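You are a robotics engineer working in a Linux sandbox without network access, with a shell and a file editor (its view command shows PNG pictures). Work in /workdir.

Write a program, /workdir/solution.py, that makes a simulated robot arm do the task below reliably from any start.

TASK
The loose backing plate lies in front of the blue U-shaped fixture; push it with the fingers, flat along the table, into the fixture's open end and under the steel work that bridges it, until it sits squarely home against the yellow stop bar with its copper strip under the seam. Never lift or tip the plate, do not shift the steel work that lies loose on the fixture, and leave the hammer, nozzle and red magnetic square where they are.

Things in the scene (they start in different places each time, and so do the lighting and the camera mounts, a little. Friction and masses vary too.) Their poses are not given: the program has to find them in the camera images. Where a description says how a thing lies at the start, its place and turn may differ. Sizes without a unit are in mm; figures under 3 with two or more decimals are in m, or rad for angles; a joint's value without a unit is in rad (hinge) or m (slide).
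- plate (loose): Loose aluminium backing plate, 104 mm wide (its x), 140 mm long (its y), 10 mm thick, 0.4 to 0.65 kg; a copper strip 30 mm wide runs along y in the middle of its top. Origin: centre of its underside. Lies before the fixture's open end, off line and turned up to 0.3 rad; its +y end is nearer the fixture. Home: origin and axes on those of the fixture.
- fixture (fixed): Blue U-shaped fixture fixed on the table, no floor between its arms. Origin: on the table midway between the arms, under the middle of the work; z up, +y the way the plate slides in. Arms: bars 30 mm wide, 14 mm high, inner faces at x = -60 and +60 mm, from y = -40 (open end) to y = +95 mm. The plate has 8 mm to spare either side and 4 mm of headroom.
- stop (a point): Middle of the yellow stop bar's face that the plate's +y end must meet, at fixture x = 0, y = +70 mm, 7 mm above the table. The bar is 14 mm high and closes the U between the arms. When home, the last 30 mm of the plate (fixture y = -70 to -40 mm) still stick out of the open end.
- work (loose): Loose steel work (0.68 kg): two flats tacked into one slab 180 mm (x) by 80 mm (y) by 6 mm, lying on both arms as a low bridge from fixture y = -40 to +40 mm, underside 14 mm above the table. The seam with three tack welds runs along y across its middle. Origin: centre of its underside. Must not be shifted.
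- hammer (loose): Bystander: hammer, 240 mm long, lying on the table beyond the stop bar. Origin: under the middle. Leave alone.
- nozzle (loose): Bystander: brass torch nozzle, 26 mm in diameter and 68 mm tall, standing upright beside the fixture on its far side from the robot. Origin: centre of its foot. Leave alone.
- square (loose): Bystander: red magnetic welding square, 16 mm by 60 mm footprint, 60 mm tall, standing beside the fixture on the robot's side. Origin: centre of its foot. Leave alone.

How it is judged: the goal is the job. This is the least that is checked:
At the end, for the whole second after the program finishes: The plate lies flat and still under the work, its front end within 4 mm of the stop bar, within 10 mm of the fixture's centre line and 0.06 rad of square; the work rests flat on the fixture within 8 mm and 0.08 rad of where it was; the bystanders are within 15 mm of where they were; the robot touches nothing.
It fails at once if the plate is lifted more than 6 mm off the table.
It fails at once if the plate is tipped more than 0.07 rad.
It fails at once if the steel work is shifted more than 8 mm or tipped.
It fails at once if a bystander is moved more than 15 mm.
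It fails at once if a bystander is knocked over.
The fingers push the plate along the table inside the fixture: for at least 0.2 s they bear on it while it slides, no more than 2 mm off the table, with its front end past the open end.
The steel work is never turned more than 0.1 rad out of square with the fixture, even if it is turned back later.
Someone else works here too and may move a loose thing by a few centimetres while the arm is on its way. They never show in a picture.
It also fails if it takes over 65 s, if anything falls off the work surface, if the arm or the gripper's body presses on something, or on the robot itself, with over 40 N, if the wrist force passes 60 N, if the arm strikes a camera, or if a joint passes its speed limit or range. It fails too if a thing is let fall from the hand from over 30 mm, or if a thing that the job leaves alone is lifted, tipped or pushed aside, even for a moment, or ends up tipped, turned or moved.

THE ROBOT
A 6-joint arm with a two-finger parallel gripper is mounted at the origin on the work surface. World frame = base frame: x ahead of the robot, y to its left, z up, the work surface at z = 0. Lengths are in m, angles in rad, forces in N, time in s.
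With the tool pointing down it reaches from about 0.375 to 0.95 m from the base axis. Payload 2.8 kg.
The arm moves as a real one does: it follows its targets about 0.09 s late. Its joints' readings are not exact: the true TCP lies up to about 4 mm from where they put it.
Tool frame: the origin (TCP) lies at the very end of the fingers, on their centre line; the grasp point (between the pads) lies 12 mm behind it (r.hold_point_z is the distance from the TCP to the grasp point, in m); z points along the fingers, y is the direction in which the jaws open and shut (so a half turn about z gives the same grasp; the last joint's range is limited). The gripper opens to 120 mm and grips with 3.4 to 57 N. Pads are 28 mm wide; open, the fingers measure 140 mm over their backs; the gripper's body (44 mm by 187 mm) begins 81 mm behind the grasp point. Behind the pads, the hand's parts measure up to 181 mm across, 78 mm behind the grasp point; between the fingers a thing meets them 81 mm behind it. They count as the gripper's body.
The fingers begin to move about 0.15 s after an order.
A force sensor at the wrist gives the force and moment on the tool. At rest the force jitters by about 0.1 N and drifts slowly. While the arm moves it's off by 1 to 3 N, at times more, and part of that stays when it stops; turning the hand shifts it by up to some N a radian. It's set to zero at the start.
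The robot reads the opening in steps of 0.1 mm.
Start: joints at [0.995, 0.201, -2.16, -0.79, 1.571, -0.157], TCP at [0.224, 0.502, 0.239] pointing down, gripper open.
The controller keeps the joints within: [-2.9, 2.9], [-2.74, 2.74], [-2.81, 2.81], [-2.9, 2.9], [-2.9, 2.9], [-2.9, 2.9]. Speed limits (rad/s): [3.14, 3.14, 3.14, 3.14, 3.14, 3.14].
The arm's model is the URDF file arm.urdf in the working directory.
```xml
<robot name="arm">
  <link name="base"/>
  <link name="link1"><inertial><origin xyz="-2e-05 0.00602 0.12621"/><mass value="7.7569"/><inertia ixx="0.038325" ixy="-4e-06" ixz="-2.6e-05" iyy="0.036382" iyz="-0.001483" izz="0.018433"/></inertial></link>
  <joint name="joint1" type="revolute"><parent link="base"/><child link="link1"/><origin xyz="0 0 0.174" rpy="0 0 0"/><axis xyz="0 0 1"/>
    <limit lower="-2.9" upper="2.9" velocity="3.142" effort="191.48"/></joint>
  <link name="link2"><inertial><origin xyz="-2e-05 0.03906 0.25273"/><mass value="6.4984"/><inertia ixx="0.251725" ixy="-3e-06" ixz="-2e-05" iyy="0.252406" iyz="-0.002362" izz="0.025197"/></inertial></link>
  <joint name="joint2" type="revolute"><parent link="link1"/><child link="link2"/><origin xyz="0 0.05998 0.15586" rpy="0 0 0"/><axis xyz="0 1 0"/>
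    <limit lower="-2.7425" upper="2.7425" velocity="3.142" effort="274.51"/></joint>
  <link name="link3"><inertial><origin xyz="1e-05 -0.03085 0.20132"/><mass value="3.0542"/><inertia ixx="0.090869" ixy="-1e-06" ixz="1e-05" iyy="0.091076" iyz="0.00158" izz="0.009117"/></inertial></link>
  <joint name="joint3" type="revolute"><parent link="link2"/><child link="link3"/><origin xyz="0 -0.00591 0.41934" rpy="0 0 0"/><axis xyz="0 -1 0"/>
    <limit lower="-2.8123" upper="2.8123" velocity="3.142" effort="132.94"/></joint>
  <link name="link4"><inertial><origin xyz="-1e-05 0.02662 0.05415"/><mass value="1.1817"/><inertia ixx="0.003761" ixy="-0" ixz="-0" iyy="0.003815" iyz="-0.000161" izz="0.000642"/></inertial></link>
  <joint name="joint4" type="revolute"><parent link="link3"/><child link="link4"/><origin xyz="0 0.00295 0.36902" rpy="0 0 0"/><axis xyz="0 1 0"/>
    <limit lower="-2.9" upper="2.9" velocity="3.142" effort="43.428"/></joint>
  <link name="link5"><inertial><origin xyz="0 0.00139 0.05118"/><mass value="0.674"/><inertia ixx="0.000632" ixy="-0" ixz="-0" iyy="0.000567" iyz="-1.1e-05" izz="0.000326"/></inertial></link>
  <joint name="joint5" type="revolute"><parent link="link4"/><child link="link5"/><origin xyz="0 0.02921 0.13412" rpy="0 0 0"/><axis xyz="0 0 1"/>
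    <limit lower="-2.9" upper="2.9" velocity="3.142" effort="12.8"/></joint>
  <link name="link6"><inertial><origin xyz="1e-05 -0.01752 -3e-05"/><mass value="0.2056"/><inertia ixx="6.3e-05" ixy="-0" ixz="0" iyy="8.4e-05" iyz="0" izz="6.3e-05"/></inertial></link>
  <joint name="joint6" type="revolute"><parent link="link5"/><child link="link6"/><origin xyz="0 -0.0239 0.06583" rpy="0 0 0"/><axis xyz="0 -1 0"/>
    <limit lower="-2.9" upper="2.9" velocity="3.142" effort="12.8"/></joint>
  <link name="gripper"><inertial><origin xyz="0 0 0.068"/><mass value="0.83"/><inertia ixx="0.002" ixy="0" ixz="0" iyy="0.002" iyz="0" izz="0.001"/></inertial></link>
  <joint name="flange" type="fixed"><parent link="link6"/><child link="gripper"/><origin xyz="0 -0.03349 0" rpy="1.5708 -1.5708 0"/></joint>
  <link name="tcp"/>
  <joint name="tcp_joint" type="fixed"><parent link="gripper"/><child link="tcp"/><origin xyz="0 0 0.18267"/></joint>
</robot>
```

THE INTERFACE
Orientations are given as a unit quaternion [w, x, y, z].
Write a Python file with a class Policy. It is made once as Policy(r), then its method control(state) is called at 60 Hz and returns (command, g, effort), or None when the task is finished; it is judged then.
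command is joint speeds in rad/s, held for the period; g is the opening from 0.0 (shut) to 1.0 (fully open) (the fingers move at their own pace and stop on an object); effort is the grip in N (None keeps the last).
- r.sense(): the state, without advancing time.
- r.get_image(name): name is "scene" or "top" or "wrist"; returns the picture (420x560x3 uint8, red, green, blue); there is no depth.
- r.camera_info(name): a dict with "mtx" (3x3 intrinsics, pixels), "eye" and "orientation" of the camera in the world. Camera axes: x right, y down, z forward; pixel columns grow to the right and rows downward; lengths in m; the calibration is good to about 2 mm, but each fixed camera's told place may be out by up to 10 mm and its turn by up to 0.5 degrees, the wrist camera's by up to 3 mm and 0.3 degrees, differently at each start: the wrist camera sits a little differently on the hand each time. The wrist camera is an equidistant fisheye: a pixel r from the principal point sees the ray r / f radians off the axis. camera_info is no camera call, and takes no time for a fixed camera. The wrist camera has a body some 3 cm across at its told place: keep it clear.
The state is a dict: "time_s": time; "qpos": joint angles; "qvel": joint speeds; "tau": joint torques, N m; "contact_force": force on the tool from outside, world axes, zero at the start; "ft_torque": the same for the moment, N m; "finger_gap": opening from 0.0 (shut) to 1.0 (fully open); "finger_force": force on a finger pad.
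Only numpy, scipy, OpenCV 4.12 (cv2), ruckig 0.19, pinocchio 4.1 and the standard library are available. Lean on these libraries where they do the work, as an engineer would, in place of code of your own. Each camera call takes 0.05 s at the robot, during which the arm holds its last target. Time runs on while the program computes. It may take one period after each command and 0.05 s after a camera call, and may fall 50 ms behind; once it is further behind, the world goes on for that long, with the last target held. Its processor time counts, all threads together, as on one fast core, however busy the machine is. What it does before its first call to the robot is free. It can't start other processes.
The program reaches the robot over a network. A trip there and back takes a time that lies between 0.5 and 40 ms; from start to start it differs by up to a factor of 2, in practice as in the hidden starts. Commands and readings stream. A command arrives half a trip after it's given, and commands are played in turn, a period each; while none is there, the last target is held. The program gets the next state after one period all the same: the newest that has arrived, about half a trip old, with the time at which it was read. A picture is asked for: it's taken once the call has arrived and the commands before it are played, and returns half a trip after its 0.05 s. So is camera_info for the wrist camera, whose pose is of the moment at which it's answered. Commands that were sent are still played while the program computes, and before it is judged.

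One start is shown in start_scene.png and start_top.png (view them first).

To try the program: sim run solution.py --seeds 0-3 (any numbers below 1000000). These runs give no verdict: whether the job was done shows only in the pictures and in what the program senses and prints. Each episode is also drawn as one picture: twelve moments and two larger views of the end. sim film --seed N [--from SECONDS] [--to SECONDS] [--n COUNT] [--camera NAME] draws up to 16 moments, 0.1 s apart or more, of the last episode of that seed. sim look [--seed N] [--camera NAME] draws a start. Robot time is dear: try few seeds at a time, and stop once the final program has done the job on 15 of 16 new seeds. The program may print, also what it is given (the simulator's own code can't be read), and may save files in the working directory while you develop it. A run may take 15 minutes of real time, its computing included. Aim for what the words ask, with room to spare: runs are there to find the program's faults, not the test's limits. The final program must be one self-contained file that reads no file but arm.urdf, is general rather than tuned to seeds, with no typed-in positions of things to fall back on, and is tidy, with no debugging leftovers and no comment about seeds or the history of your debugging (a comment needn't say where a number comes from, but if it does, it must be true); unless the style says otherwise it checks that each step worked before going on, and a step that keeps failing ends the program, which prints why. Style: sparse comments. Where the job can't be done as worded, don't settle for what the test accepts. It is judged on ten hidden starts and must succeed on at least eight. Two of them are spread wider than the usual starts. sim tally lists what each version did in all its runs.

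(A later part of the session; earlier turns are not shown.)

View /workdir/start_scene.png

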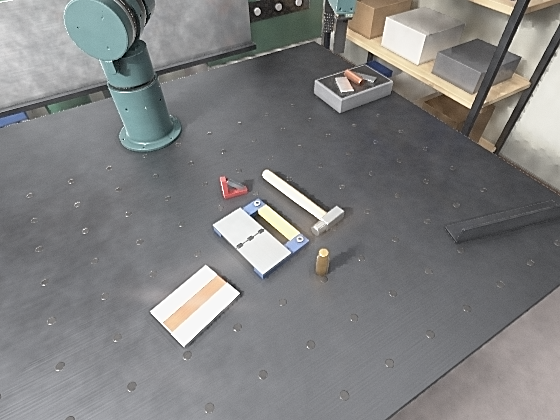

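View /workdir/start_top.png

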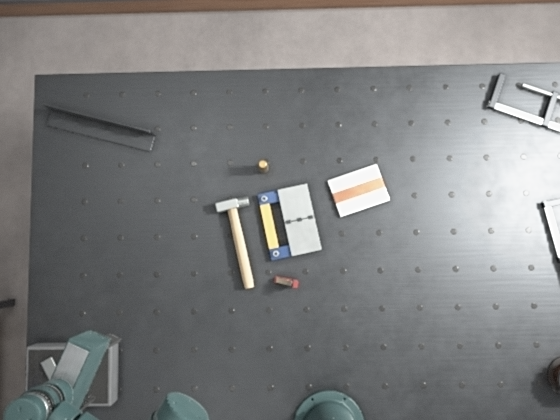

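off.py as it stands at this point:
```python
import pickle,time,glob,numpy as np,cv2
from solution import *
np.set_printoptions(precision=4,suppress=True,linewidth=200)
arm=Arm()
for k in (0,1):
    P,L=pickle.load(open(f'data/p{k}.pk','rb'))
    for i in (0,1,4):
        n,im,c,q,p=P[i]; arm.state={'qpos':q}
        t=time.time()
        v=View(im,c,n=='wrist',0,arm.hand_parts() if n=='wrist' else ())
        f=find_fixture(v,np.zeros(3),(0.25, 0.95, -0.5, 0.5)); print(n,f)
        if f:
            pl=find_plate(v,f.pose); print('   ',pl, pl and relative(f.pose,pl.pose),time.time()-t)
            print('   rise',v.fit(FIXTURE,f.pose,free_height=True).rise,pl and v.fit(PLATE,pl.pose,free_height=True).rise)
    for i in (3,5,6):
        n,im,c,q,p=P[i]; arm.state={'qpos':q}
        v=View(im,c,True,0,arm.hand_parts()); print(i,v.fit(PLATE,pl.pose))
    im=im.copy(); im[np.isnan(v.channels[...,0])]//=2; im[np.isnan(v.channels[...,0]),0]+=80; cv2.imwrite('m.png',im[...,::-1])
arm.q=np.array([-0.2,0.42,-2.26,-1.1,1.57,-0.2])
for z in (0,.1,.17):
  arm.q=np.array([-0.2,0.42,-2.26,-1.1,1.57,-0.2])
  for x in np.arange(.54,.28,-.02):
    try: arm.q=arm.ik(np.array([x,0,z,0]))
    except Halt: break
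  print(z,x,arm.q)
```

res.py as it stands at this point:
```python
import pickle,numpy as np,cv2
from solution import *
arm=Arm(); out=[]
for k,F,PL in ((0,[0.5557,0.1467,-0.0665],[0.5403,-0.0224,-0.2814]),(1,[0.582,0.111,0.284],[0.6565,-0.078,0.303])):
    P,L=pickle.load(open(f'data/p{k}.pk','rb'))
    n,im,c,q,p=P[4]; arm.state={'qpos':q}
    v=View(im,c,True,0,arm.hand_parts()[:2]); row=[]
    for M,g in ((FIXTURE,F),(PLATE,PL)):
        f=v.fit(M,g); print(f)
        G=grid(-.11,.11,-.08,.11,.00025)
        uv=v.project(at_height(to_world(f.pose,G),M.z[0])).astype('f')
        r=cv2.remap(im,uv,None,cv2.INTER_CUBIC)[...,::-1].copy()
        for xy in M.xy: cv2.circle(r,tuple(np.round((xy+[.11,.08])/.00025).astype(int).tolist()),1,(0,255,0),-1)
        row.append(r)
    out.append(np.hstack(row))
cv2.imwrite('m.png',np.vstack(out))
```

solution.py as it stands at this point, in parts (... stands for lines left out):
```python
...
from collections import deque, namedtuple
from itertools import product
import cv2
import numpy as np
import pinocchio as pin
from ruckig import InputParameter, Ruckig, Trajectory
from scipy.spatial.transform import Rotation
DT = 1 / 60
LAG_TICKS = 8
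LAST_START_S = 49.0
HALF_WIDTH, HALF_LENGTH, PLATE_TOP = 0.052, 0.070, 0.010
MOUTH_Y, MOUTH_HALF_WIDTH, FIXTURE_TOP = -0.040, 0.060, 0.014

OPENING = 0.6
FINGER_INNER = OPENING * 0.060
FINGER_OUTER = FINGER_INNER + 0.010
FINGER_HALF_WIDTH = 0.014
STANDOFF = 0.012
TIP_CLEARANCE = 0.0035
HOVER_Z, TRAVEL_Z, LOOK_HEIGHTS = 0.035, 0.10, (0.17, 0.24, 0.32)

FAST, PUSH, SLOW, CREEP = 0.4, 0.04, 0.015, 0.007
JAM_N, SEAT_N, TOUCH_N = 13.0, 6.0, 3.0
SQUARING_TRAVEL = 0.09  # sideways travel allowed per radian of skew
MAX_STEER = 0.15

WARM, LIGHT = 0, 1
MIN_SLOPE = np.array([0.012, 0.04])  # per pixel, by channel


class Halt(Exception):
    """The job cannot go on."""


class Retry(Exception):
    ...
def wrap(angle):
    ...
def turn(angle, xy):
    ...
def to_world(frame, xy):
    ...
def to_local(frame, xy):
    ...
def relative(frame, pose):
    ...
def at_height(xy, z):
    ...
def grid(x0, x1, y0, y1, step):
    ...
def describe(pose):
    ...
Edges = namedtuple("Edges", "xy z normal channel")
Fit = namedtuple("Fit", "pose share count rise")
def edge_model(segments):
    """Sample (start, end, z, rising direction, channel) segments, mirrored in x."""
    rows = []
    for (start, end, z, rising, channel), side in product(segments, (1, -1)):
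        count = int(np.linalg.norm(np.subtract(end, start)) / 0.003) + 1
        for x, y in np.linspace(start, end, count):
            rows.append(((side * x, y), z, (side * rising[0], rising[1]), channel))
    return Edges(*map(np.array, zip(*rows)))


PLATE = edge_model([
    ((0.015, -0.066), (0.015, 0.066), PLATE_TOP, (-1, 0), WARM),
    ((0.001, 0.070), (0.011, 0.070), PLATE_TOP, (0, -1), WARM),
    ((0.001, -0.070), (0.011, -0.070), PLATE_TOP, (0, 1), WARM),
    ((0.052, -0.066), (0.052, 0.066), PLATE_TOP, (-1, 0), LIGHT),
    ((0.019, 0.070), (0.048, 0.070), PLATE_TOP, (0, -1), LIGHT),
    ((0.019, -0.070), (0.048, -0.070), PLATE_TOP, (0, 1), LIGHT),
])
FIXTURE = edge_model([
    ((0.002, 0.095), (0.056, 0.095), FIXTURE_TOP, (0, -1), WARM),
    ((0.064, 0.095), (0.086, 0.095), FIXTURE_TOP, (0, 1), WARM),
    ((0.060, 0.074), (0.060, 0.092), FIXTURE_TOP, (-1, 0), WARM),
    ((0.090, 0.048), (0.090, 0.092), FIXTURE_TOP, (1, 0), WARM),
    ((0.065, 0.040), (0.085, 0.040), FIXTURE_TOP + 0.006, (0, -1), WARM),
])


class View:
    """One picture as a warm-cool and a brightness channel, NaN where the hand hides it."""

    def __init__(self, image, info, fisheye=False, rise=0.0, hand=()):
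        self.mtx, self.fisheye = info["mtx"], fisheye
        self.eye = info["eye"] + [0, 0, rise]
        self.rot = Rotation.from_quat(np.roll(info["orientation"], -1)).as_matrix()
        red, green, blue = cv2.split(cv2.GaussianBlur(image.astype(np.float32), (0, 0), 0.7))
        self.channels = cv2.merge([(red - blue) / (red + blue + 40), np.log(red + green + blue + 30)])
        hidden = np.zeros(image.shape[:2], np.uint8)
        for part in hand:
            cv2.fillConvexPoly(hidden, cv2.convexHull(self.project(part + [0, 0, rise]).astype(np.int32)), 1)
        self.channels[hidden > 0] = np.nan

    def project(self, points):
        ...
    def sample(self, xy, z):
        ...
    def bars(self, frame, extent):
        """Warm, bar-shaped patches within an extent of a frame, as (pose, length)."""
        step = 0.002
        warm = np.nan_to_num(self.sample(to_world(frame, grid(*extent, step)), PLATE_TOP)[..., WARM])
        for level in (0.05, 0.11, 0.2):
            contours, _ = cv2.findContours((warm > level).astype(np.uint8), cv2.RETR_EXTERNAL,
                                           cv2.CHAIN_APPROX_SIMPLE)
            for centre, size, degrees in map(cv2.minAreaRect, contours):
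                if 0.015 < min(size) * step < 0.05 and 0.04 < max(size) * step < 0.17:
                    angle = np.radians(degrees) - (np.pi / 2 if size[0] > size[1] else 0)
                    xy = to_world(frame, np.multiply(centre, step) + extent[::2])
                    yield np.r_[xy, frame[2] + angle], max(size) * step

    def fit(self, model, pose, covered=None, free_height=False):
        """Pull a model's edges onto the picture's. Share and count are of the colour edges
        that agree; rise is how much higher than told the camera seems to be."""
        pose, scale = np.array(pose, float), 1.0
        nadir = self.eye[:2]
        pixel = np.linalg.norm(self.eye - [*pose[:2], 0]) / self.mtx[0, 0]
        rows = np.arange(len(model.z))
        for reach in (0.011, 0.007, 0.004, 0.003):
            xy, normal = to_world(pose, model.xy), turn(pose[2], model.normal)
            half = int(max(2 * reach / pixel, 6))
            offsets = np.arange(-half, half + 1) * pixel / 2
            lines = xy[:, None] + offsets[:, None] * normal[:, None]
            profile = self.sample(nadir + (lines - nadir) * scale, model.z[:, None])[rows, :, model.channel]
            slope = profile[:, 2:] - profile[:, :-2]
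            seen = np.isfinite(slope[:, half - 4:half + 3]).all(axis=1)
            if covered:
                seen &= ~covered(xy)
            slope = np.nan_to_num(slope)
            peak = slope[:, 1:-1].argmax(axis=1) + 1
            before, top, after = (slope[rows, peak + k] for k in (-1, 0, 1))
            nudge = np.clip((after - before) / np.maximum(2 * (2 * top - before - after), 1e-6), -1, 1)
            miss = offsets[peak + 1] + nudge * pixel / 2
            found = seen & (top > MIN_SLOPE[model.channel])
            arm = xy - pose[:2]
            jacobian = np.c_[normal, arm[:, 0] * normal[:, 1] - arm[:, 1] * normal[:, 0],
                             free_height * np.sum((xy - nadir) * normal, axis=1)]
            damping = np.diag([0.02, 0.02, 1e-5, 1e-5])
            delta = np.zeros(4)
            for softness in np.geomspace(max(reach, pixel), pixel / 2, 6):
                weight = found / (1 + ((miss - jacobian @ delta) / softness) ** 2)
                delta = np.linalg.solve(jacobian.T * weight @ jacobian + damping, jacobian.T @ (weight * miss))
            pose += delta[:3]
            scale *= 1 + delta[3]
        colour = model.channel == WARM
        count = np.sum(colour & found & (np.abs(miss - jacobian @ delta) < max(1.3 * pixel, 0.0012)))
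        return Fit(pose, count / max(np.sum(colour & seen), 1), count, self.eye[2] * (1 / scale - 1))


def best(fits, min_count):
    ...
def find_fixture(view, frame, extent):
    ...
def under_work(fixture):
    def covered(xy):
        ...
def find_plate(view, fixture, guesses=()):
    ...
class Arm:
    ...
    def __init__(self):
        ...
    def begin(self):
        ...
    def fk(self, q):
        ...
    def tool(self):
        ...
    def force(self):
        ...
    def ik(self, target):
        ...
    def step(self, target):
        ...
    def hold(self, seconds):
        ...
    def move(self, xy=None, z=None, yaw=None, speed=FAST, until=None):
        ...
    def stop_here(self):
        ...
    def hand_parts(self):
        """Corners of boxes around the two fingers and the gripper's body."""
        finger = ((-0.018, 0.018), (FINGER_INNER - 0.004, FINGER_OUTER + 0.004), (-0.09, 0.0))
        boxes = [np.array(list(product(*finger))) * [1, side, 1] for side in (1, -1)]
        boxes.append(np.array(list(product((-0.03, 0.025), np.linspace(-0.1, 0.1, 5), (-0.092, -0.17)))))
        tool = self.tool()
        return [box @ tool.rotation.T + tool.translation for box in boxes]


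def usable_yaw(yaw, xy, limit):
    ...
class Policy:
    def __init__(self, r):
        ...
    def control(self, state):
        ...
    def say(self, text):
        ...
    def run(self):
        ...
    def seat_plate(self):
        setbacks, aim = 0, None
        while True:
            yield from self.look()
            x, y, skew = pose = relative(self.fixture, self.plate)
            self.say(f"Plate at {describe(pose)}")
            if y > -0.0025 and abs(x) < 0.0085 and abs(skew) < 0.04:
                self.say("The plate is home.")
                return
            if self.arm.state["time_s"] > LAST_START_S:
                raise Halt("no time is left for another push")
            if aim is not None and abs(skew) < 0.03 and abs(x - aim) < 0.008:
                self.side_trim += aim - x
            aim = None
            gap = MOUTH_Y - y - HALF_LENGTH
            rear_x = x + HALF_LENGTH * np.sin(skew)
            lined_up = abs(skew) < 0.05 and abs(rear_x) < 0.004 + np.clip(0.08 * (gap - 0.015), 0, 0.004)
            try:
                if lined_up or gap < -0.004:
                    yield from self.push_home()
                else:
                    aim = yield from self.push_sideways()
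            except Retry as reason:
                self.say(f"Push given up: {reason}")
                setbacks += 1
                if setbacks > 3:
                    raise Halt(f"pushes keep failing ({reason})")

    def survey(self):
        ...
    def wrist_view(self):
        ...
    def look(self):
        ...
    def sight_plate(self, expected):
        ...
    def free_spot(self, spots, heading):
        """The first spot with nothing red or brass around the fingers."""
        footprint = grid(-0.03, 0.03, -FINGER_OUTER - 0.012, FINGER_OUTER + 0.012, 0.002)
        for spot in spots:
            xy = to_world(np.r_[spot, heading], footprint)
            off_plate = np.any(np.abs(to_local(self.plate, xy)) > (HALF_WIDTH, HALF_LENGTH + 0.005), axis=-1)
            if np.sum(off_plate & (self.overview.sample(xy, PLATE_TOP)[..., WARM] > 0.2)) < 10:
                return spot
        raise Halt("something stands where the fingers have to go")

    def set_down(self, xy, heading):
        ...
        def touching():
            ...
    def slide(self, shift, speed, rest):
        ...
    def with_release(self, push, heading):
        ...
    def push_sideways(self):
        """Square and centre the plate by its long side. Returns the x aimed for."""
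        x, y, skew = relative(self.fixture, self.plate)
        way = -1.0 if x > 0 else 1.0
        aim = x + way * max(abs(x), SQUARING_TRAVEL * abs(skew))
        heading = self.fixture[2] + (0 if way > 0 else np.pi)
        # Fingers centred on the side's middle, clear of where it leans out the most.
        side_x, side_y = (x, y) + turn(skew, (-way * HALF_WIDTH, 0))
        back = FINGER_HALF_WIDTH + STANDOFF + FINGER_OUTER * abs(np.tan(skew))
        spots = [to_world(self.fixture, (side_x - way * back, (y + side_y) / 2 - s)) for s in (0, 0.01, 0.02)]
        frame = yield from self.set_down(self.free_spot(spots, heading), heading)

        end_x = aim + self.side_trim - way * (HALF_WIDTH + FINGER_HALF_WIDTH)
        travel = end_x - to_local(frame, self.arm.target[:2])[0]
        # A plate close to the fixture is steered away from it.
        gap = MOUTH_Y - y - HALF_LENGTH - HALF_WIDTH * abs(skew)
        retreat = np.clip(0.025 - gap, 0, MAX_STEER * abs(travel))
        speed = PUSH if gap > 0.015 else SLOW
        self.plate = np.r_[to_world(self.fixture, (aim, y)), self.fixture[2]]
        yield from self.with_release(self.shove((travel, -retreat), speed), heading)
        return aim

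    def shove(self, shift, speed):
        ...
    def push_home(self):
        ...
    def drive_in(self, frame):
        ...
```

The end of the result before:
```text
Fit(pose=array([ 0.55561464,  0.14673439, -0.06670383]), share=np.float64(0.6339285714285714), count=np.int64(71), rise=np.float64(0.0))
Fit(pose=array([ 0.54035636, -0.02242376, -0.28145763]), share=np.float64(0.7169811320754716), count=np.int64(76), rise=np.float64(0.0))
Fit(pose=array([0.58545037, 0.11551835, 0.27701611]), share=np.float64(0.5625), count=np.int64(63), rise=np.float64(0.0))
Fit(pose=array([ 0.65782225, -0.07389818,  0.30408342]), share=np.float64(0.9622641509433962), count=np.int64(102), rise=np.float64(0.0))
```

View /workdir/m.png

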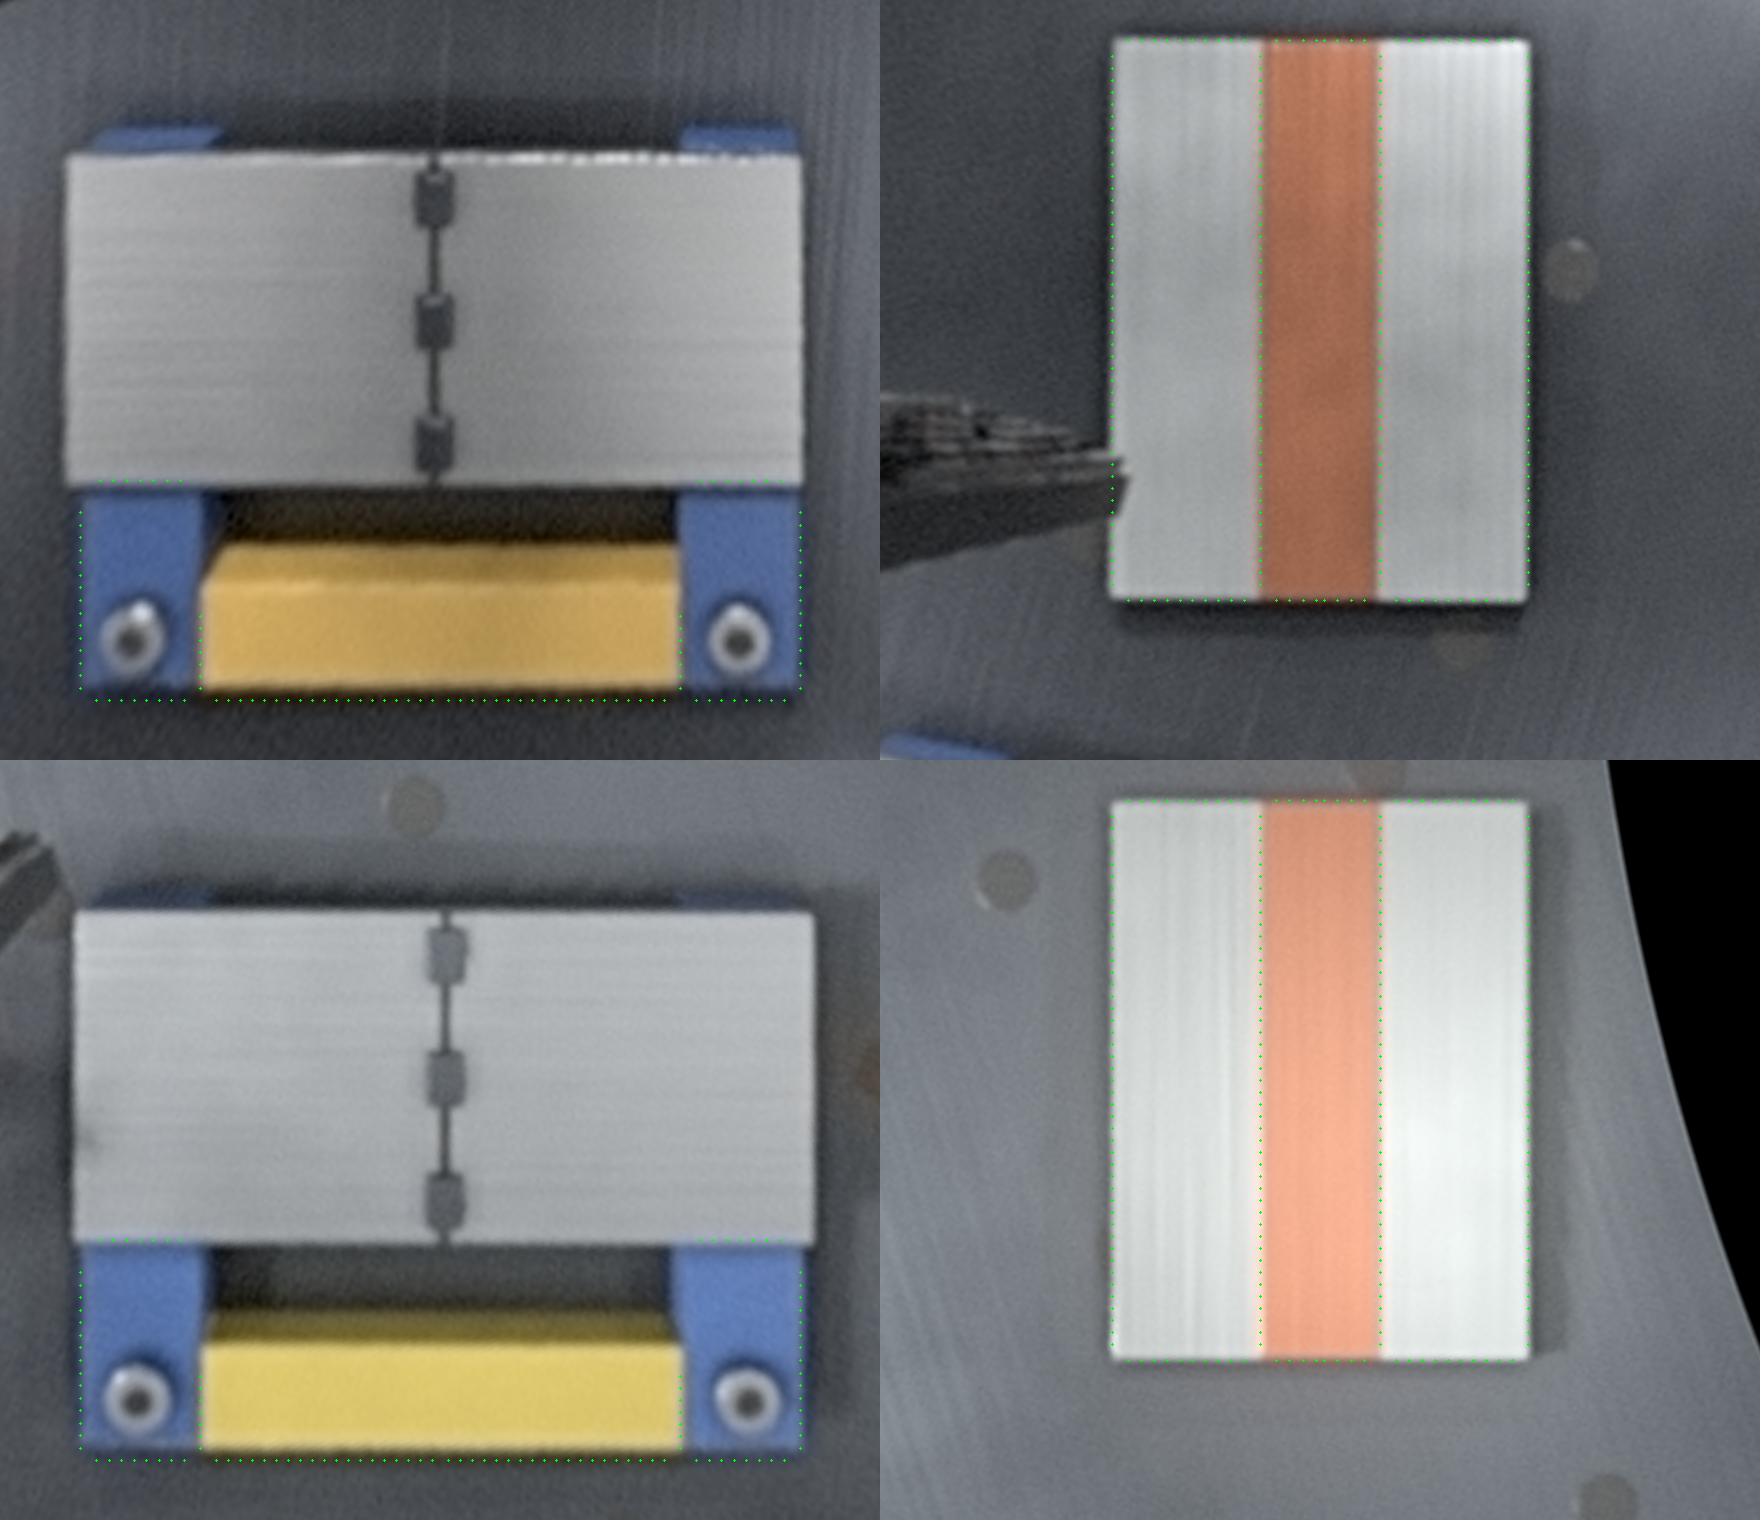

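```bash
cd /workdir; python3 - <<'E'
s=open('solution.py').read()
def rep(a,b):
    global s
    assert a in s,a
    s=s.replace(a,b)
rep("""WARM, LIGHT = 0, 1
MIN_SLOPE = np.array([0.012, 0.04])  # per pixel, by channel""","""WARM, LIGHT, TINT = 0, 1, 2
MIN_SLOPE = np.array([2.0, 5.0])  # grey levels per pixel, by channel""")
rep("""    ((0.065, 0.040), (0.085, 0.040), FIXTURE_TOP + 0.006, (0, -1), WARM),
""","""    ((0.002, 0.095), (0.056, 0.095), FIXTURE_TOP, (0, -1), LIGHT),
    ((0.064, 0.095), (0.086, 0.095), FIXTURE_TOP, (0, -1), LIGHT),
    ((0.060, 0.074), (0.060, 0.092), FIXTURE_TOP, (-1, 0), LIGHT),
""")
rep('''as a warm-cool and a brightness channel, NaN where the hand hides it.''','''as channels (red minus blue, brightness, their ratio), NaN behind the hand.''')
rep("""        self.channels = cv2.merge([(red - blue) / (red + blue + 40), np.log(red + green + blue + 30)])
""","""        light = 0.299 * red + 0.587 * green + 0.114 * blue
        self.channels = cv2.merge([red - blue, light, (red - blue) / (2 * light + 40)])
""")
rep("PLATE_TOP)[..., WARM])\n        for level","PLATE_TOP)[..., TINT])\n        for level")
rep("PLATE_TOP)[..., WARM] > 0.2","PLATE_TOP)[..., TINT] > 0.2")
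rep("max(1.3 * pixel, 0.0012)","2 * pixel")
rep("""        boxes.append(np.array(list(product((-0.03, 0.025), np.linspace(-0.1, 0.1, 5), (-0.092, -0.17)))))
""","""        for y in np.arange(-0.1, 0.1, 0.04):
            boxes.append(np.array(list(product((-0.025, 0.025), (y, y + 0.04), (-0.092, -0.13)))))
""")
open('solution.py','w').write(s)
E
python3 off.py; cp m.png f.png; python3 res.py
```

View /workdir/f.png

View /workdir/m.png

```text
top Fit(pose=array([ 0.5689,  0.1497, -0.0622]), share=np.float64(0.9795918367346939), count=np.int64(96), rise=np.float64(0.0))
    Fit(pose=array([ 0.5534, -0.0191, -0.2754]), share=np.float64(1.0), count=np.int64(106), rise=np.float64(0.0)) [-0.005  -0.1695 -0.2133] 0.06982660293579102
   rise -0.02109942126307412 -0.017792164666966634
scene Fit(pose=array([ 0.5575,  0.1514, -0.0613]), share=np.float64(0.9387755102040817), count=np.int64(92), rise=np.float64(0.0))
    Fit(pose=array([ 0.5439, -0.0142, -0.2689]), share=np.float64(1.0), count=np.int64(106), rise=np.float64(0.0)) [-0.0035 -0.1662 -0.2076] 0.05042314529418945
   rise -0.014531708375076 0.00208177552505158
wrist Fit(pose=array([ 0.5554,  0.1436, -0.0663]), share=np.float64(1.0), count=np.int64(98), rise=np.float64(0.0))
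    Fit(pose=array([ 0.5401, -0.0225, -0.276 ]), share=np.float64(1.0), count=np.int64(106), rise=np.float64(0.0)) [-0.0043 -0.1667 -0.2097] 0.06802129745483398
   rise 0.000438469201083541 -0.00041150254242517173
3 Fit(pose=array([ 0.5431, -0.0241, -0.275 ]), share=np.float64(1.0), count=np.int64(106), rise=np.float64(0.0))
5 Fit(pose=array([ 0.5429, -0.0246, -0.2771]), share=np.float64(1.0), count=np.int64(52), rise=np.float64(0.0))
6 Fit(pose=array([ 0.5401, -0.0225, -0.276 ]), share=np.float64(0.0), count=np.int64(0), rise=np.float64(0.0))
top Fit(pose=array([0.5832, 0.127 , 0.2834]), share=np.float64(1.0), count=np.int64(98), rise=np.float64(0.0))
    Fit(pose=array([ 0.6532, -0.0598,  0.301 ]), share=np.float64(1.0), count=np.int64(106), rise=np.float64(0.0)) [ 0.015  -0.1989  0.0176] 0.034093379974365234
   rise -0.013397831518122787 -0.02375996034726842
scene Fit(pose=array([0.5969, 0.1091, 0.2838]), share=np.float64(1.0), count=np.int64(98), rise=np.float64(0.0))
    Fit(pose=array([ 0.6668, -0.0755,  0.308 ]), share=np.float64(1.0), count=np.int64(106), rise=np.float64(0.0)) [ 0.0154 -0.1968  0.0243] 0.05803394317626953
   rise 0.00256917933671147 0.00778339144090448
wrist Fit(pose=array([0.587 , 0.1131, 0.2808]), share=np.float64(1.0), count=np.int64(98), rise=np.float64(0.0))
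    Fit(pose=array([ 0.6578, -0.074 ,  0.3036]), share=np.float64(1.0), count=np.int64(106), rise=np.float64(0.0)) [ 0.0162 -0.1993  0.0228] 0.08395028114318848
   rise -0.0013490075706680533 0.0003093808074937236
3 Fit(pose=array([ 0.6566, -0.0779,  0.302 ]), share=np.float64(1.0), count=np.int64(89), rise=np.float64(0.0))
5 Fit(pose=array([ 0.6563, -0.0779,  0.3029]), share=np.float64(1.0), count=np.int64(88), rise=np.float64(0.0))
6 Fit(pose=array([ 0.6561, -0.0777,  0.3045]), share=np.float64(1.0), count=np.int64(33), rise=np.float64(0.0))
0 0.31999999999999984 [-0.2564  1.1186 -2.7609 -2.3087  1.5708 -0.2564]
0.1 0.33999999999999986 [-0.2419  0.4489 -2.7806 -1.6587  1.5708 -0.2419]
0.17 0.31999999999999984 [-0.2564 -0.0414 -2.7754 -1.1631  1.5708 -0.2564]
Fit(pose=array([ 0.55536269,  0.14358725, -0.06705134]), share=np.float64(1.0), count=np.int64(98), rise=np.float64(0.0))
Fit(pose=array([ 0.54012467, -0.02248734, -0.27608794]), share=np.float64(1.0), count=np.int64(106), rise=np.float64(0.0))
Fit(pose=array([0.58706208, 0.11307916, 0.28180083]), share=np.float64(1.0), count=np.int64(98), rise=np.float64(0.0))
Fit(pose=array([ 0.65776133, -0.07396433,  0.30372402]), share=np.float64(1.0), count=np.int64(106), rise=np.float64(0.0))
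```

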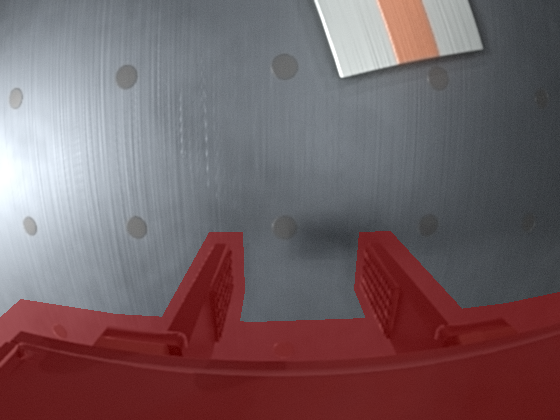

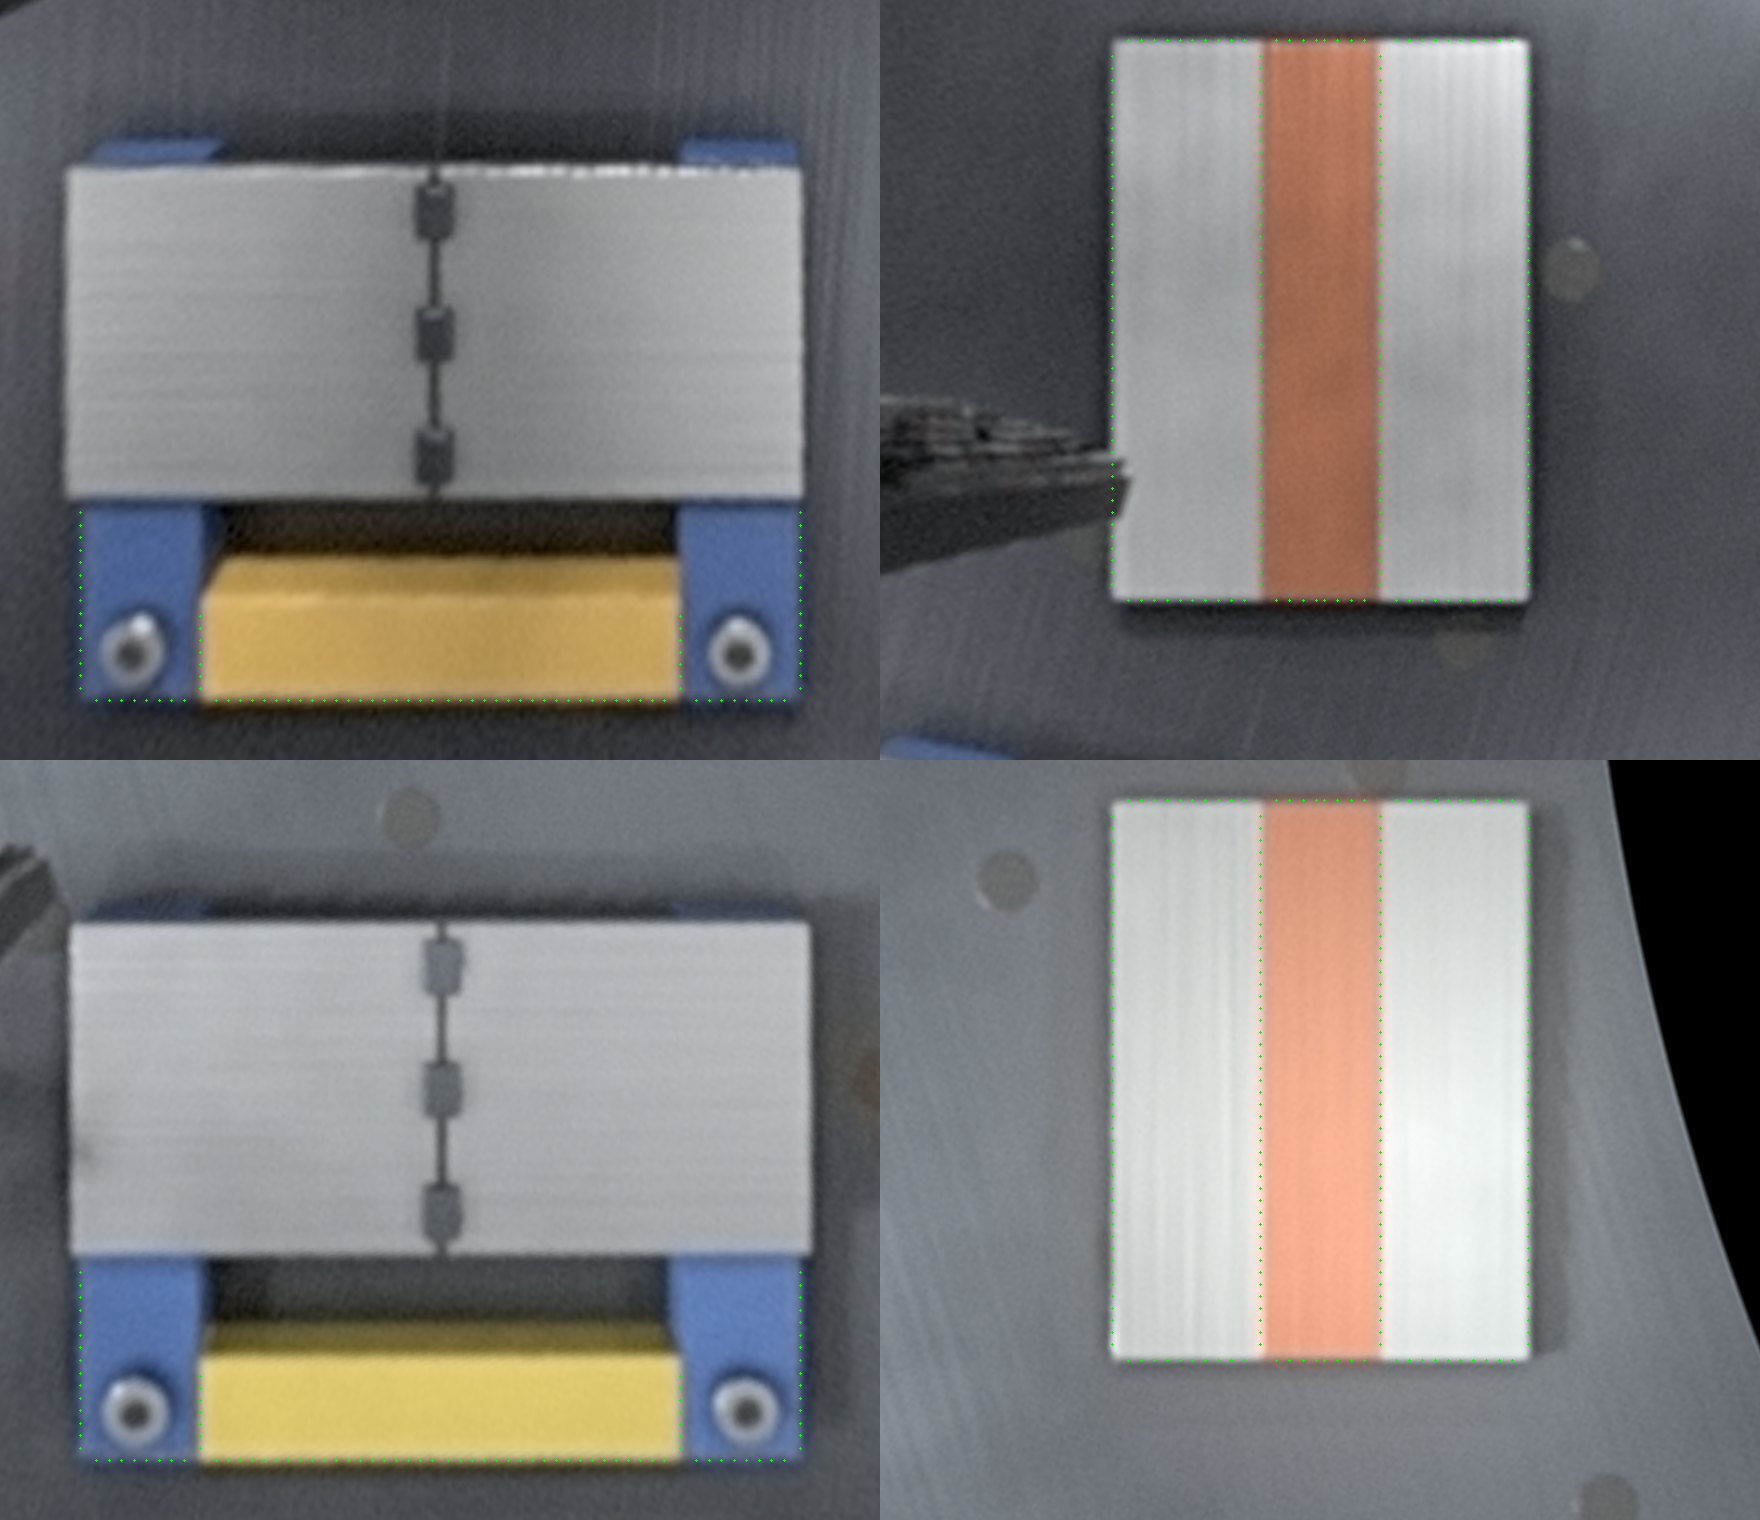

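```bash
cd /workdir; sed -i 's/product((-0.025, 0.025), (y, y + 0.04), (-0.092, -0.13))/product((-0.02, 0.02), (y, y + 0.04), (-0.101, -0.13))/' solution.py
cat > tail.py <<'E'

import pickle, os, time
_P = Policy
class Policy(_P):
    def __init__(s, r):
        super().__init__(r); s.pics=[]; s.log=[]
    def wrist_view(s):
        yield from s.arm.hold(0.3)
        im=s.r.get_image("wrist"); c=s.r.camera_info("wrist")
        s.pics.append((s.arm.state['time_s'],im,c,s.arm.state['qpos'],s.camera_rise,s.fixture,s.plate))
        return View(im,c,True,s.camera_rise,s.arm.hand_parts())
    def sight_plate(s,e):
        p=yield from super().sight_plate(e)
        s.say('   sight '+describe(relative(s.fixture,p))+' | tcp %s F %s'%((np.r_[to_local(s.fixture,s.arm.tool().translation[:2]),s.arm.tool().translation[2]]*1e3).round(1),s.arm.force().round(1)))
        return p
    def control(s,st):
        o=super().control(st)
        s.log.append(np.r_[st['time_s'],s.arm.target,s.arm.tool().translation,st['contact_force']])
        if o is None:
            n=len(os.listdir('data')); print('log',n,'table',s.table_z,'rise',s.camera_rise,'trim',s.side_trim,'fix',s.fixture)
            pickle.dump((s.pics,np.array(s.log)),open('data/r%d.pk'%n,'wb'))
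        return o
E
cat solution.py tail.py > dev.py; sim run dev.py --seeds 0-2
```

```text
seed 0: ran (29.46 s, 0.07 s of it while the program computed)
  peaks (forces smoothed over 0.04 s; joint_speed as a share of its limit): {'wrist_N': 5.94, 'joint_speed': 0.28}
  printed:
    [  2.3 s] Plate at x +16.0 mm, y -152.8 mm, turn -0.295 rad
    [  4.3 s]    sight x +16.9 mm, y -153.0 mm, turn -0.287 rad | tcp [ 107.9 -161.1   36.6] F [ 0.4 -0.4  0. ]
    [  7.8 s] Push given up: the plate is not where it was
    [  9.9 s] Plate at x +15.8 mm, y -152.8 mm, turn -0.296 rad
    [ 12.0 s]    sight x +17.0 mm, y -153.1 mm, turn -0.288 rad | tcp [ 106.6 -160.7   35.5] F [ 0.9 -0.3  0.2]
    [ 14.1 s] Push given up: the plate is not where it was
    [ 16.2 s] Plate at x +15.8 mm, y -153.1 mm, turn -0.296 rad
    [ 18.2 s]    sight x +16.7 mm, y -153.3 mm, turn -0.287 rad | tcp [ 106.5 -161.1   35.5] F [ 0.3 -0.5  0.3]
    [ 20.3 s] Push given up: the plate is not where it was
    [ 22.4 s] Plate at x +15.8 mm, y -152.8 mm, turn -0.297 rad
    [ 24.5 s]    sight x +16.9 mm, y -153.1 mm, turn -0.287 rad | tcp [ 106.5 -160.8   35.5] F [ 0.3 -0.3  0.2]
    [ 26.6 s] Push given up: the plate is not where it was
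    [ 26.6 s] Stopped, job not done: pushes keep failing (the plate is not where it was)
    log 2 table -0.0016270726542511327 rise -0.001935321903104672 trim 0.0 fix [ 0.62188645  0.14020472 -0.09316385]
seed 1: ran (29.87 s, 0.05 s of it while the program computed)
  peaks (forces smoothed over 0.04 s; joint_speed as a share of its limit): {'wrist_N': 8.75, 'joint_speed': 0.33}
  printed:
    [  2.4 s] Plate at x +16.5 mm, y -198.1 mm, turn +0.024 rad
    [  4.5 s]    sight x +16.8 mm, y -198.1 mm, turn +0.033 rad | tcp [  97.4 -199.3   36.3] F [-0.5  0.1  0.1]
    [  8.0 s] Push given up: the plate is not where it was
    [ 10.1 s] Plate at x +16.4 mm, y -198.2 mm, turn +0.024 rad
    [ 12.2 s]    sight x +16.4 mm, y -198.2 mm, turn +0.032 rad | tcp [  96.  -198.2   35.2] F [-0.1  0.2  0. ]
    [ 14.3 s] Push given up: the plate is not where it was
    [ 16.4 s] Plate at x +16.8 mm, y -198.3 mm, turn +0.025 rad
    [ 18.5 s]    sight x +16.8 mm, y -198.3 mm, turn +0.035 rad | tcp [  96.2 -198.7   35.1] F [-0.6  0.2  0.2]
    [ 20.6 s] Push given up: the plate is not where it was
    [ 22.8 s] Plate at x +16.4 mm, y -198.3 mm, turn +0.024 rad
    [ 24.8 s]    sight x +16.3 mm, y -198.3 mm, turn +0.032 rad | tcp [  95.8 -198.7   35.1] F [-0.3  0.3  0. ]
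    [ 27.0 s] Push given up: the plate is not where it was
    [ 27.0 s] Stopped, job not done: pushes keep failing (the plate is not where it was)
    log 3 table -0.0016688358791291102 rise -0.0011565958716297376 trim 0.0 fix [0.5873939  0.11173889 0.2797152 ]
seed 2: ran (36.78 s, 0.07 s of it while the program computed)
  peaks (forces smoothed over 0.04 s; joint_speed as a share of its limit): {'wrist_N': 9.55, 'joint_speed': 0.3}
  printed:
    [  2.2 s] Plate at x -4.2 mm, y -167.6 mm, turn -0.208 rad
    [  4.1 s]    sight x -4.1 mm, y -166.7 mm, turn -0.208 rad | tcp [ -89.3 -162.8   35.4] F [ 0.1 -0.2  0.3]
    [  7.4 s]    sight x -4.9 mm, y -166.7 mm, turn -0.207 rad | tcp [ -88.9 -162.     3.1] F [-0.2 -0.2  0.2]
    [ 11.3 s] Plate at x +15.5 mm, y -158.0 mm, turn -0.075 rad
    [ 13.3 s]    sight x +14.9 mm, y -157.9 mm, turn -0.081 rad | tcp [  98.  -160.3   35.4] F [-0.1  0.2  0.5]
    [ 15.3 s] Push given up: the plate is not where it was
    [ 17.4 s] Plate at x +15.9 mm, y -158.0 mm, turn -0.074 rad
    [ 19.5 s]    sight x +15.7 mm, y -158.0 mm, turn -0.077 rad | tcp [  98.  -160.5   35.4] F [0.1 0.  0.3]
    [ 21.5 s] Push given up: the plate is not where it was
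    [ 23.6 s] Plate at x +15.7 mm, y -158.2 mm, turn -0.074 rad
    [ 25.7 s]    sight x +15.2 mm, y -158.2 mm, turn -0.079 rad | tcp [  97.8 -160.7   35.4] F [-0.1 -0.2  0.7]
    [ 27.7 s] Push given up: the plate is not where it was
    [ 29.8 s] Plate at x +16.0 mm, y -158.1 mm, turn -0.073 rad
    [ 31.9 s]    sight x +15.6 mm, y -158.0 mm, turn -0.078 rad | tcp [  98.1 -160.4   35.4] F [0.  0.1 0.1]
    [ 33.9 s] Push given up: the plate is not where it was
    [ 33.9 s] Stopped, job not done: pushes keep failing (the plate is not where it was)
    log 4 table -0.0007103479689605785 rise 0.0006711059965802783 trim 0.0 fix [ 0.55532076  0.14393815 -0.06736833]
seed 0 drawn, picture: /workdir/pics/film_6_0.png
seed 1 drawn, picture: /workdir/pics/film_6_1.png
seed 2 drawn, picture: /workdir/pics/film_6_2.png
3 run
```

```bash
cd /workdir; cat > show.py <<'E'
import pickle,sys,cv2,numpy as np
from solution import *
arm=Arm(); I=[]
for a in sys.argv[1:]:
    n,i=map(int,a.split(':')); t,im,c,q,rise,F,PL=pickle.load(open(f'data/r{n}.pk','rb'))[0][i]
    arm.state={'qpos':q}; v=View(im,c,True,rise,arm.hand_parts()); im=im[...,::-1].copy()
    im[np.isnan(v.channels[...,0]),2]|=64
    f=v.fit(PLATE,PL,under_work(F)); print(a,t,f)
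    for uv in v.project(at_height(to_world(f.pose,PLATE.xy),.01)): cv2.circle(im,tuple(np.round(uv).astype(int).tolist()),0,(0,255,0),-1)
    I.append(im)
while len(I)%3: I.append(I[0]*0)
cv2.imwrite('m.png',np.vstack([np.hstack(I[i:i+3]) for i in range(0,len(I),3)]))
E
python3 show.py 2:0 2:1 2:2 3:2 4:2 4:5
```

View /workdir/m.png

```text
2:0 2.325 Fit(pose=array([ 0.6225358 , -0.0144692 , -0.38960377]), share=np.float64(1.0), count=np.int64(106), rise=np.float64(0.0))
2:1 4.35 Fit(pose=array([ 0.62347909, -0.01431535, -0.38116241]), share=np.float64(1.0), count=np.int64(25), rise=np.float64(0.0))
2:2 7.8083 Fit(pose=array([ 0.62375945, -0.01442992, -0.37932825]), share=np.float64(0.0), count=np.int64(0), rise=np.float64(0.0))
3:2 7.9583 Fit(pose=array([ 0.65707651, -0.07462232,  0.30129031]), share=np.float64(0.0), count=np.int64(0), rise=np.float64(0.0))
4:2 7.425 Fit(pose=array([ 0.53921485, -0.02224312, -0.27446385]), share=np.float64(1.0), count=np.int64(106), rise=np.float64(0.0))
4:5 15.3333 Fit(pose=array([ 0.56094402, -0.01430267, -0.13966245]), share=np.float64(0.0), count=np.int64(0), rise=np.float64(0.0))
```

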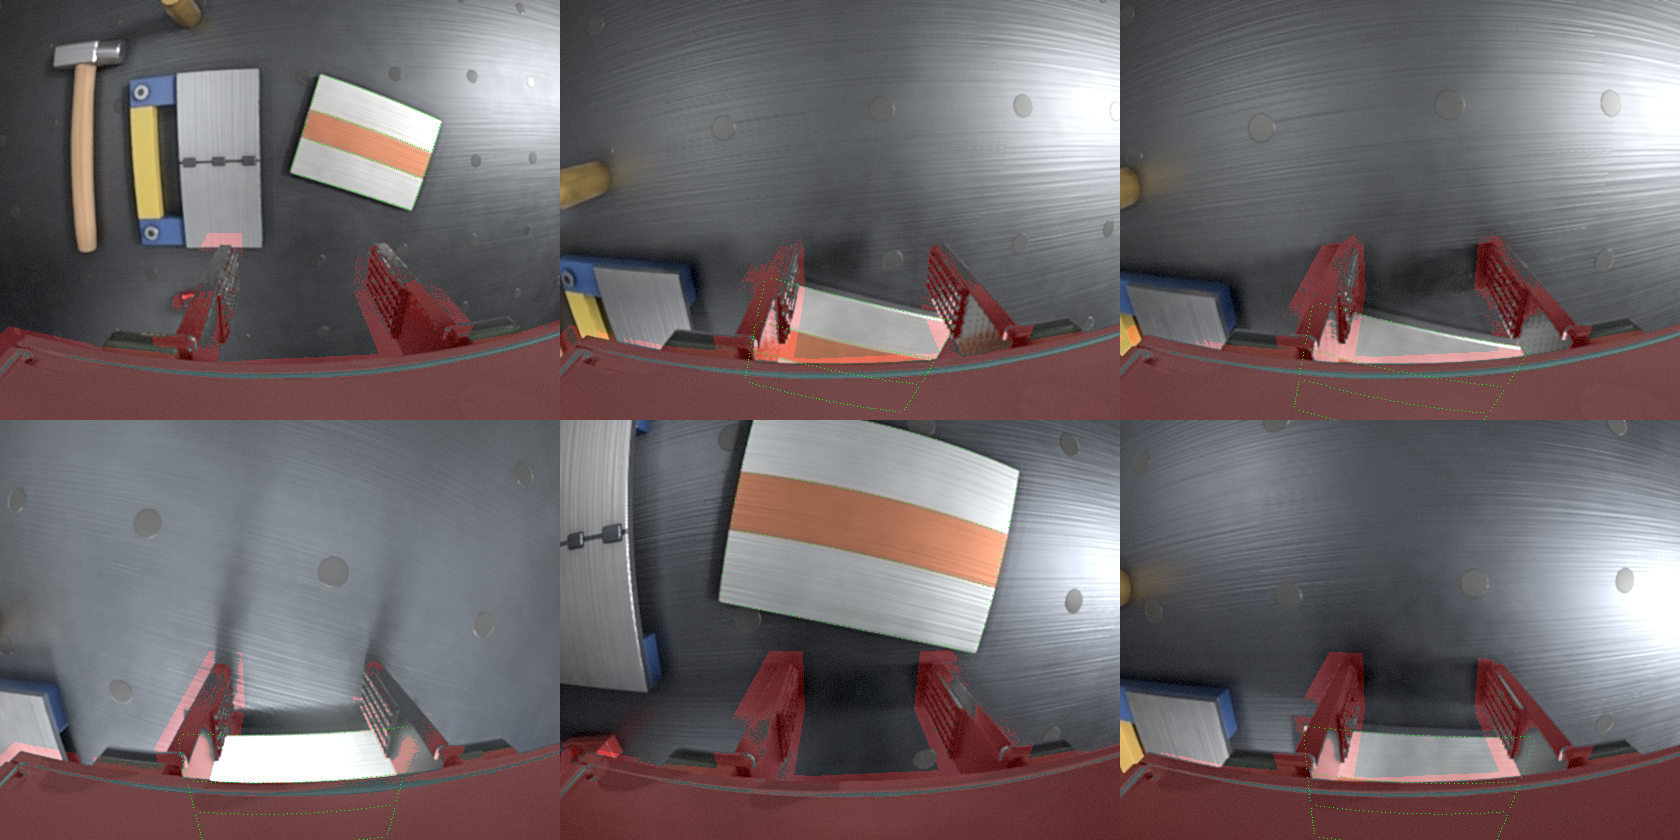

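```bash
cd /workdir; python3 - <<'E'
s=open('solution.py').read()
def rep(a,b):
    global s
    assert a in s,a
    s=s.replace(a,b)
rep('''        colour = model.channel == WARM
        count = np.sum(colour & found & (np.abs(miss - jacobian @ delta) < 2 * pixel))
        return Fit(pose, count / max(np.sum(colour & seen), 1), count,''','''        coloured = seen & (model.channel == WARM)
        judged = coloured if coloured.sum() >= 15 else seen
        count = np.sum(judged & found & (np.abs(miss - jacobian @ delta) < 2 * pixel))
        return Fit(pose, count / max(judged.sum(), 1), count,''')
rep('''Share and count are of the colour edges
        that agree; rise is how much higher than told the camera seems to be."""''','''Share and count are of the edges that
        agree (colour edges, if in sight); rise is how much higher the camera seems to be."""''')
rep("SQUARING_TRAVEL = 0.09  # sideways travel allowed per radian of skew","SQUARING_TRAVEL = 0.16  # how far the plate slides for each radian it is straightened")
rep("""        aim = x + way * max(abs(x), SQUARING_TRAVEL * abs(skew))
""","""        # If the way to the centre line is too short to square it, go beyond and come back.
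        lacking = SQUARING_TRAVEL * (abs(skew) - 0.035) - abs(x)
        aim = way * (lacking / 2 + 0.007) if lacking > 0 else 0.0
""")
rep("= 0.035, 0.10,","= 0.055, 0.10,")
rep("abs(skew) < 0.05 and","abs(skew) < 0.055 and")
open('solution.py','w').write(s)
E
python3 show.py 2:2 3:2 4:5 2:4; cat solution.py tail.py > dev.py; sim run dev.py --seeds 0-1
```

```text
2:2 7.8083 Fit(pose=array([ 0.62375945, -0.01442992, -0.37932825]), share=np.float64(1.0), count=np.int64(27), rise=np.float64(0.0))
3:2 7.9583 Fit(pose=array([ 0.65707651, -0.07462232,  0.30129031]), share=np.float64(1.0), count=np.int64(22), rise=np.float64(0.0))
4:5 15.3333 Fit(pose=array([ 0.56094402, -0.01430267, -0.13966245]), share=np.float64(1.0), count=np.int64(23), rise=np.float64(0.0))
2:4 11.9583 Fit(pose=array([ 0.62458306, -0.01353434, -0.38116866]), share=np.float64(1.0), count=np.int64(24), rise=np.float64(0.0))
seed 0: ran (41.18 s, 0.07 s of it while the program computed)
  peaks (forces smoothed over 0.04 s; joint_speed as a share of its limit): {'wrist_N': 9.03, 'joint_speed': 0.69}
  printed:
    [  2.3 s] Plate at x +16.0 mm, y -152.8 mm, turn -0.295 rad
    [  4.3 s]    sight x +16.7 mm, y -153.3 mm, turn -0.294 rad | tcp [ 107.7 -161.2   56.2] F [ 0.6 -0.4  0.2]
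    [  7.9 s]    sight x +17.2 mm, y -153.2 mm, turn -0.285 rad | tcp [ 107.1 -161.7    2.5] F [0.5 0.  0.4]
    [ 12.4 s] Plate at x -21.2 mm, y -168.2 mm, turn -0.020 rad
    [ 14.2 s]    sight x -21.2 mm, y -168.8 mm, turn -0.023 rad | tcp [-100.9 -167.7   54.5] F [ 0.4 -0.   0.5]
    [ 16.5 s]    sight x -21.8 mm, y -168.8 mm, turn -0.021 rad | tcp [-100.  -168.3    2. ] F [ 0.2 -0.3  0.3]
    [ 20.2 s] Plate at x -0.5 mm, y -166.9 mm, turn +0.000 rad
    [ 22.6 s]    sight x +0.0 mm, y -169.1 mm, turn -0.000 rad | tcp [   0.6 -263.7   55.4] F [-0.1  0.2  0.1]
    [ 24.8 s]    sight x +0.5 mm, y -168.7 mm, turn +0.001 rad | tcp [  -0.4 -263.     2. ] F [0.1 0.5 0.3]
    [ 27.1 s]    sight x -0.9 mm, y -123.0 mm, turn +0.002 rad | tcp [ 2.000e-01 -2.057e+02  2.600e+00] F [-0.4 -0.4 -0.1]
    [ 29.0 s]    sight x +0.3 mm, y -103.9 mm, turn +0.002 rad | tcp [   1.2 -186.8    0.7] F [-0.5 -0.7  0.8]
    [ 30.8 s]    sight x +1.5 mm, y -57.0 mm, turn +0.003 rad | tcp [   2.7 -139.7    2. ] F [-0.6 -0.5 -0.2]
    [ 32.6 s]    sight x +0.7 mm, y -9.1 mm, turn +0.007 rad | tcp [  1.7 -91.9   0.9] F [-0.1 -0.6  1.2]
    [ 39.5 s] Stopped, job not done: the wrist camera does not show both the fixture and the plate
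    log 6 table -0.001631802845984881 rise -0.0019721494068662944 trim 0.00191054663686531 fix [ 0.62187893  0.14078528 -0.09194528]
seed 1: ran (31.45 s)
  peaks (forces smoothed over 0.04 s; joint_speed as a share of its limit): {'wrist_N': 10.26, 'joint_speed': 0.66}
  printed:
    [  2.3 s] Plate at x +16.6 mm, y -197.8 mm, turn +0.025 rad
    [  4.3 s]    sight x +17.4 mm, y -198.2 mm, turn +0.025 rad | tcp [  97.3 -198.9   55.9] F [-0.4  0.1 -0.1]
    [  8.0 s]    sight x +17.0 mm, y -197.8 mm, turn +0.024 rad | tcp [  95.6 -198.5   -1.4] F [-0.2  0.7  0.2]
    [ 11.8 s] Plate at x -1.4 mm, y -198.1 mm, turn -0.000 rad
    [ 14.2 s]    sight x -3.5 mm, y -201.1 mm, turn +0.000 rad | tcp [  -1.4 -294.6   54.3] F [0.3 0.6 0.3]
    [ 16.5 s]    sight x -3.2 mm, y -201.1 mm, turn +0.000 rad | tcp [  -1.1 -293.6    1.7] F [0.1 0.3 0.2]
    [ 19.5 s]    sight x -1.6 mm, y -122.7 mm, turn +0.001 rad | tcp [-2.000e-01 -2.062e+02  1.400e+00] F [ 0.8 -0.9  1.1]
    [ 21.3 s]    sight x -1.5 mm, y -105.9 mm, turn +0.001 rad | tcp [  -0.  -189.4    2. ] F [ 0.9 -0.8 -0.2]
    [ 23.1 s]    sight x -1.9 mm, y -57.4 mm, turn +0.002 rad | tcp [  -0.5 -140.8    1.6] F [ 0.7 -0.7  1.4]
    [ 24.9 s]    sight x -1.9 mm, y -10.5 mm, turn +0.007 rad | tcp [ -0.1 -94.    2. ] F [ 0.5 -0.6 -0.3]
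    [ 29.8 s] Plate at x -1.4 mm, y -0.1 mm, turn +0.001 rad
    [ 29.8 s] The plate is home.
    log 5 table -0.0016788936011861155 rise -0.0005219107334116446 trim 0.0014411679952819581 fix [0.58689601 0.11234146 0.27927559]
seed 0 drawn, picture: /workdir/pics/film_8_0.png
seed 1 drawn, picture: /workdir/pics/film_8_1.png
2 run
```

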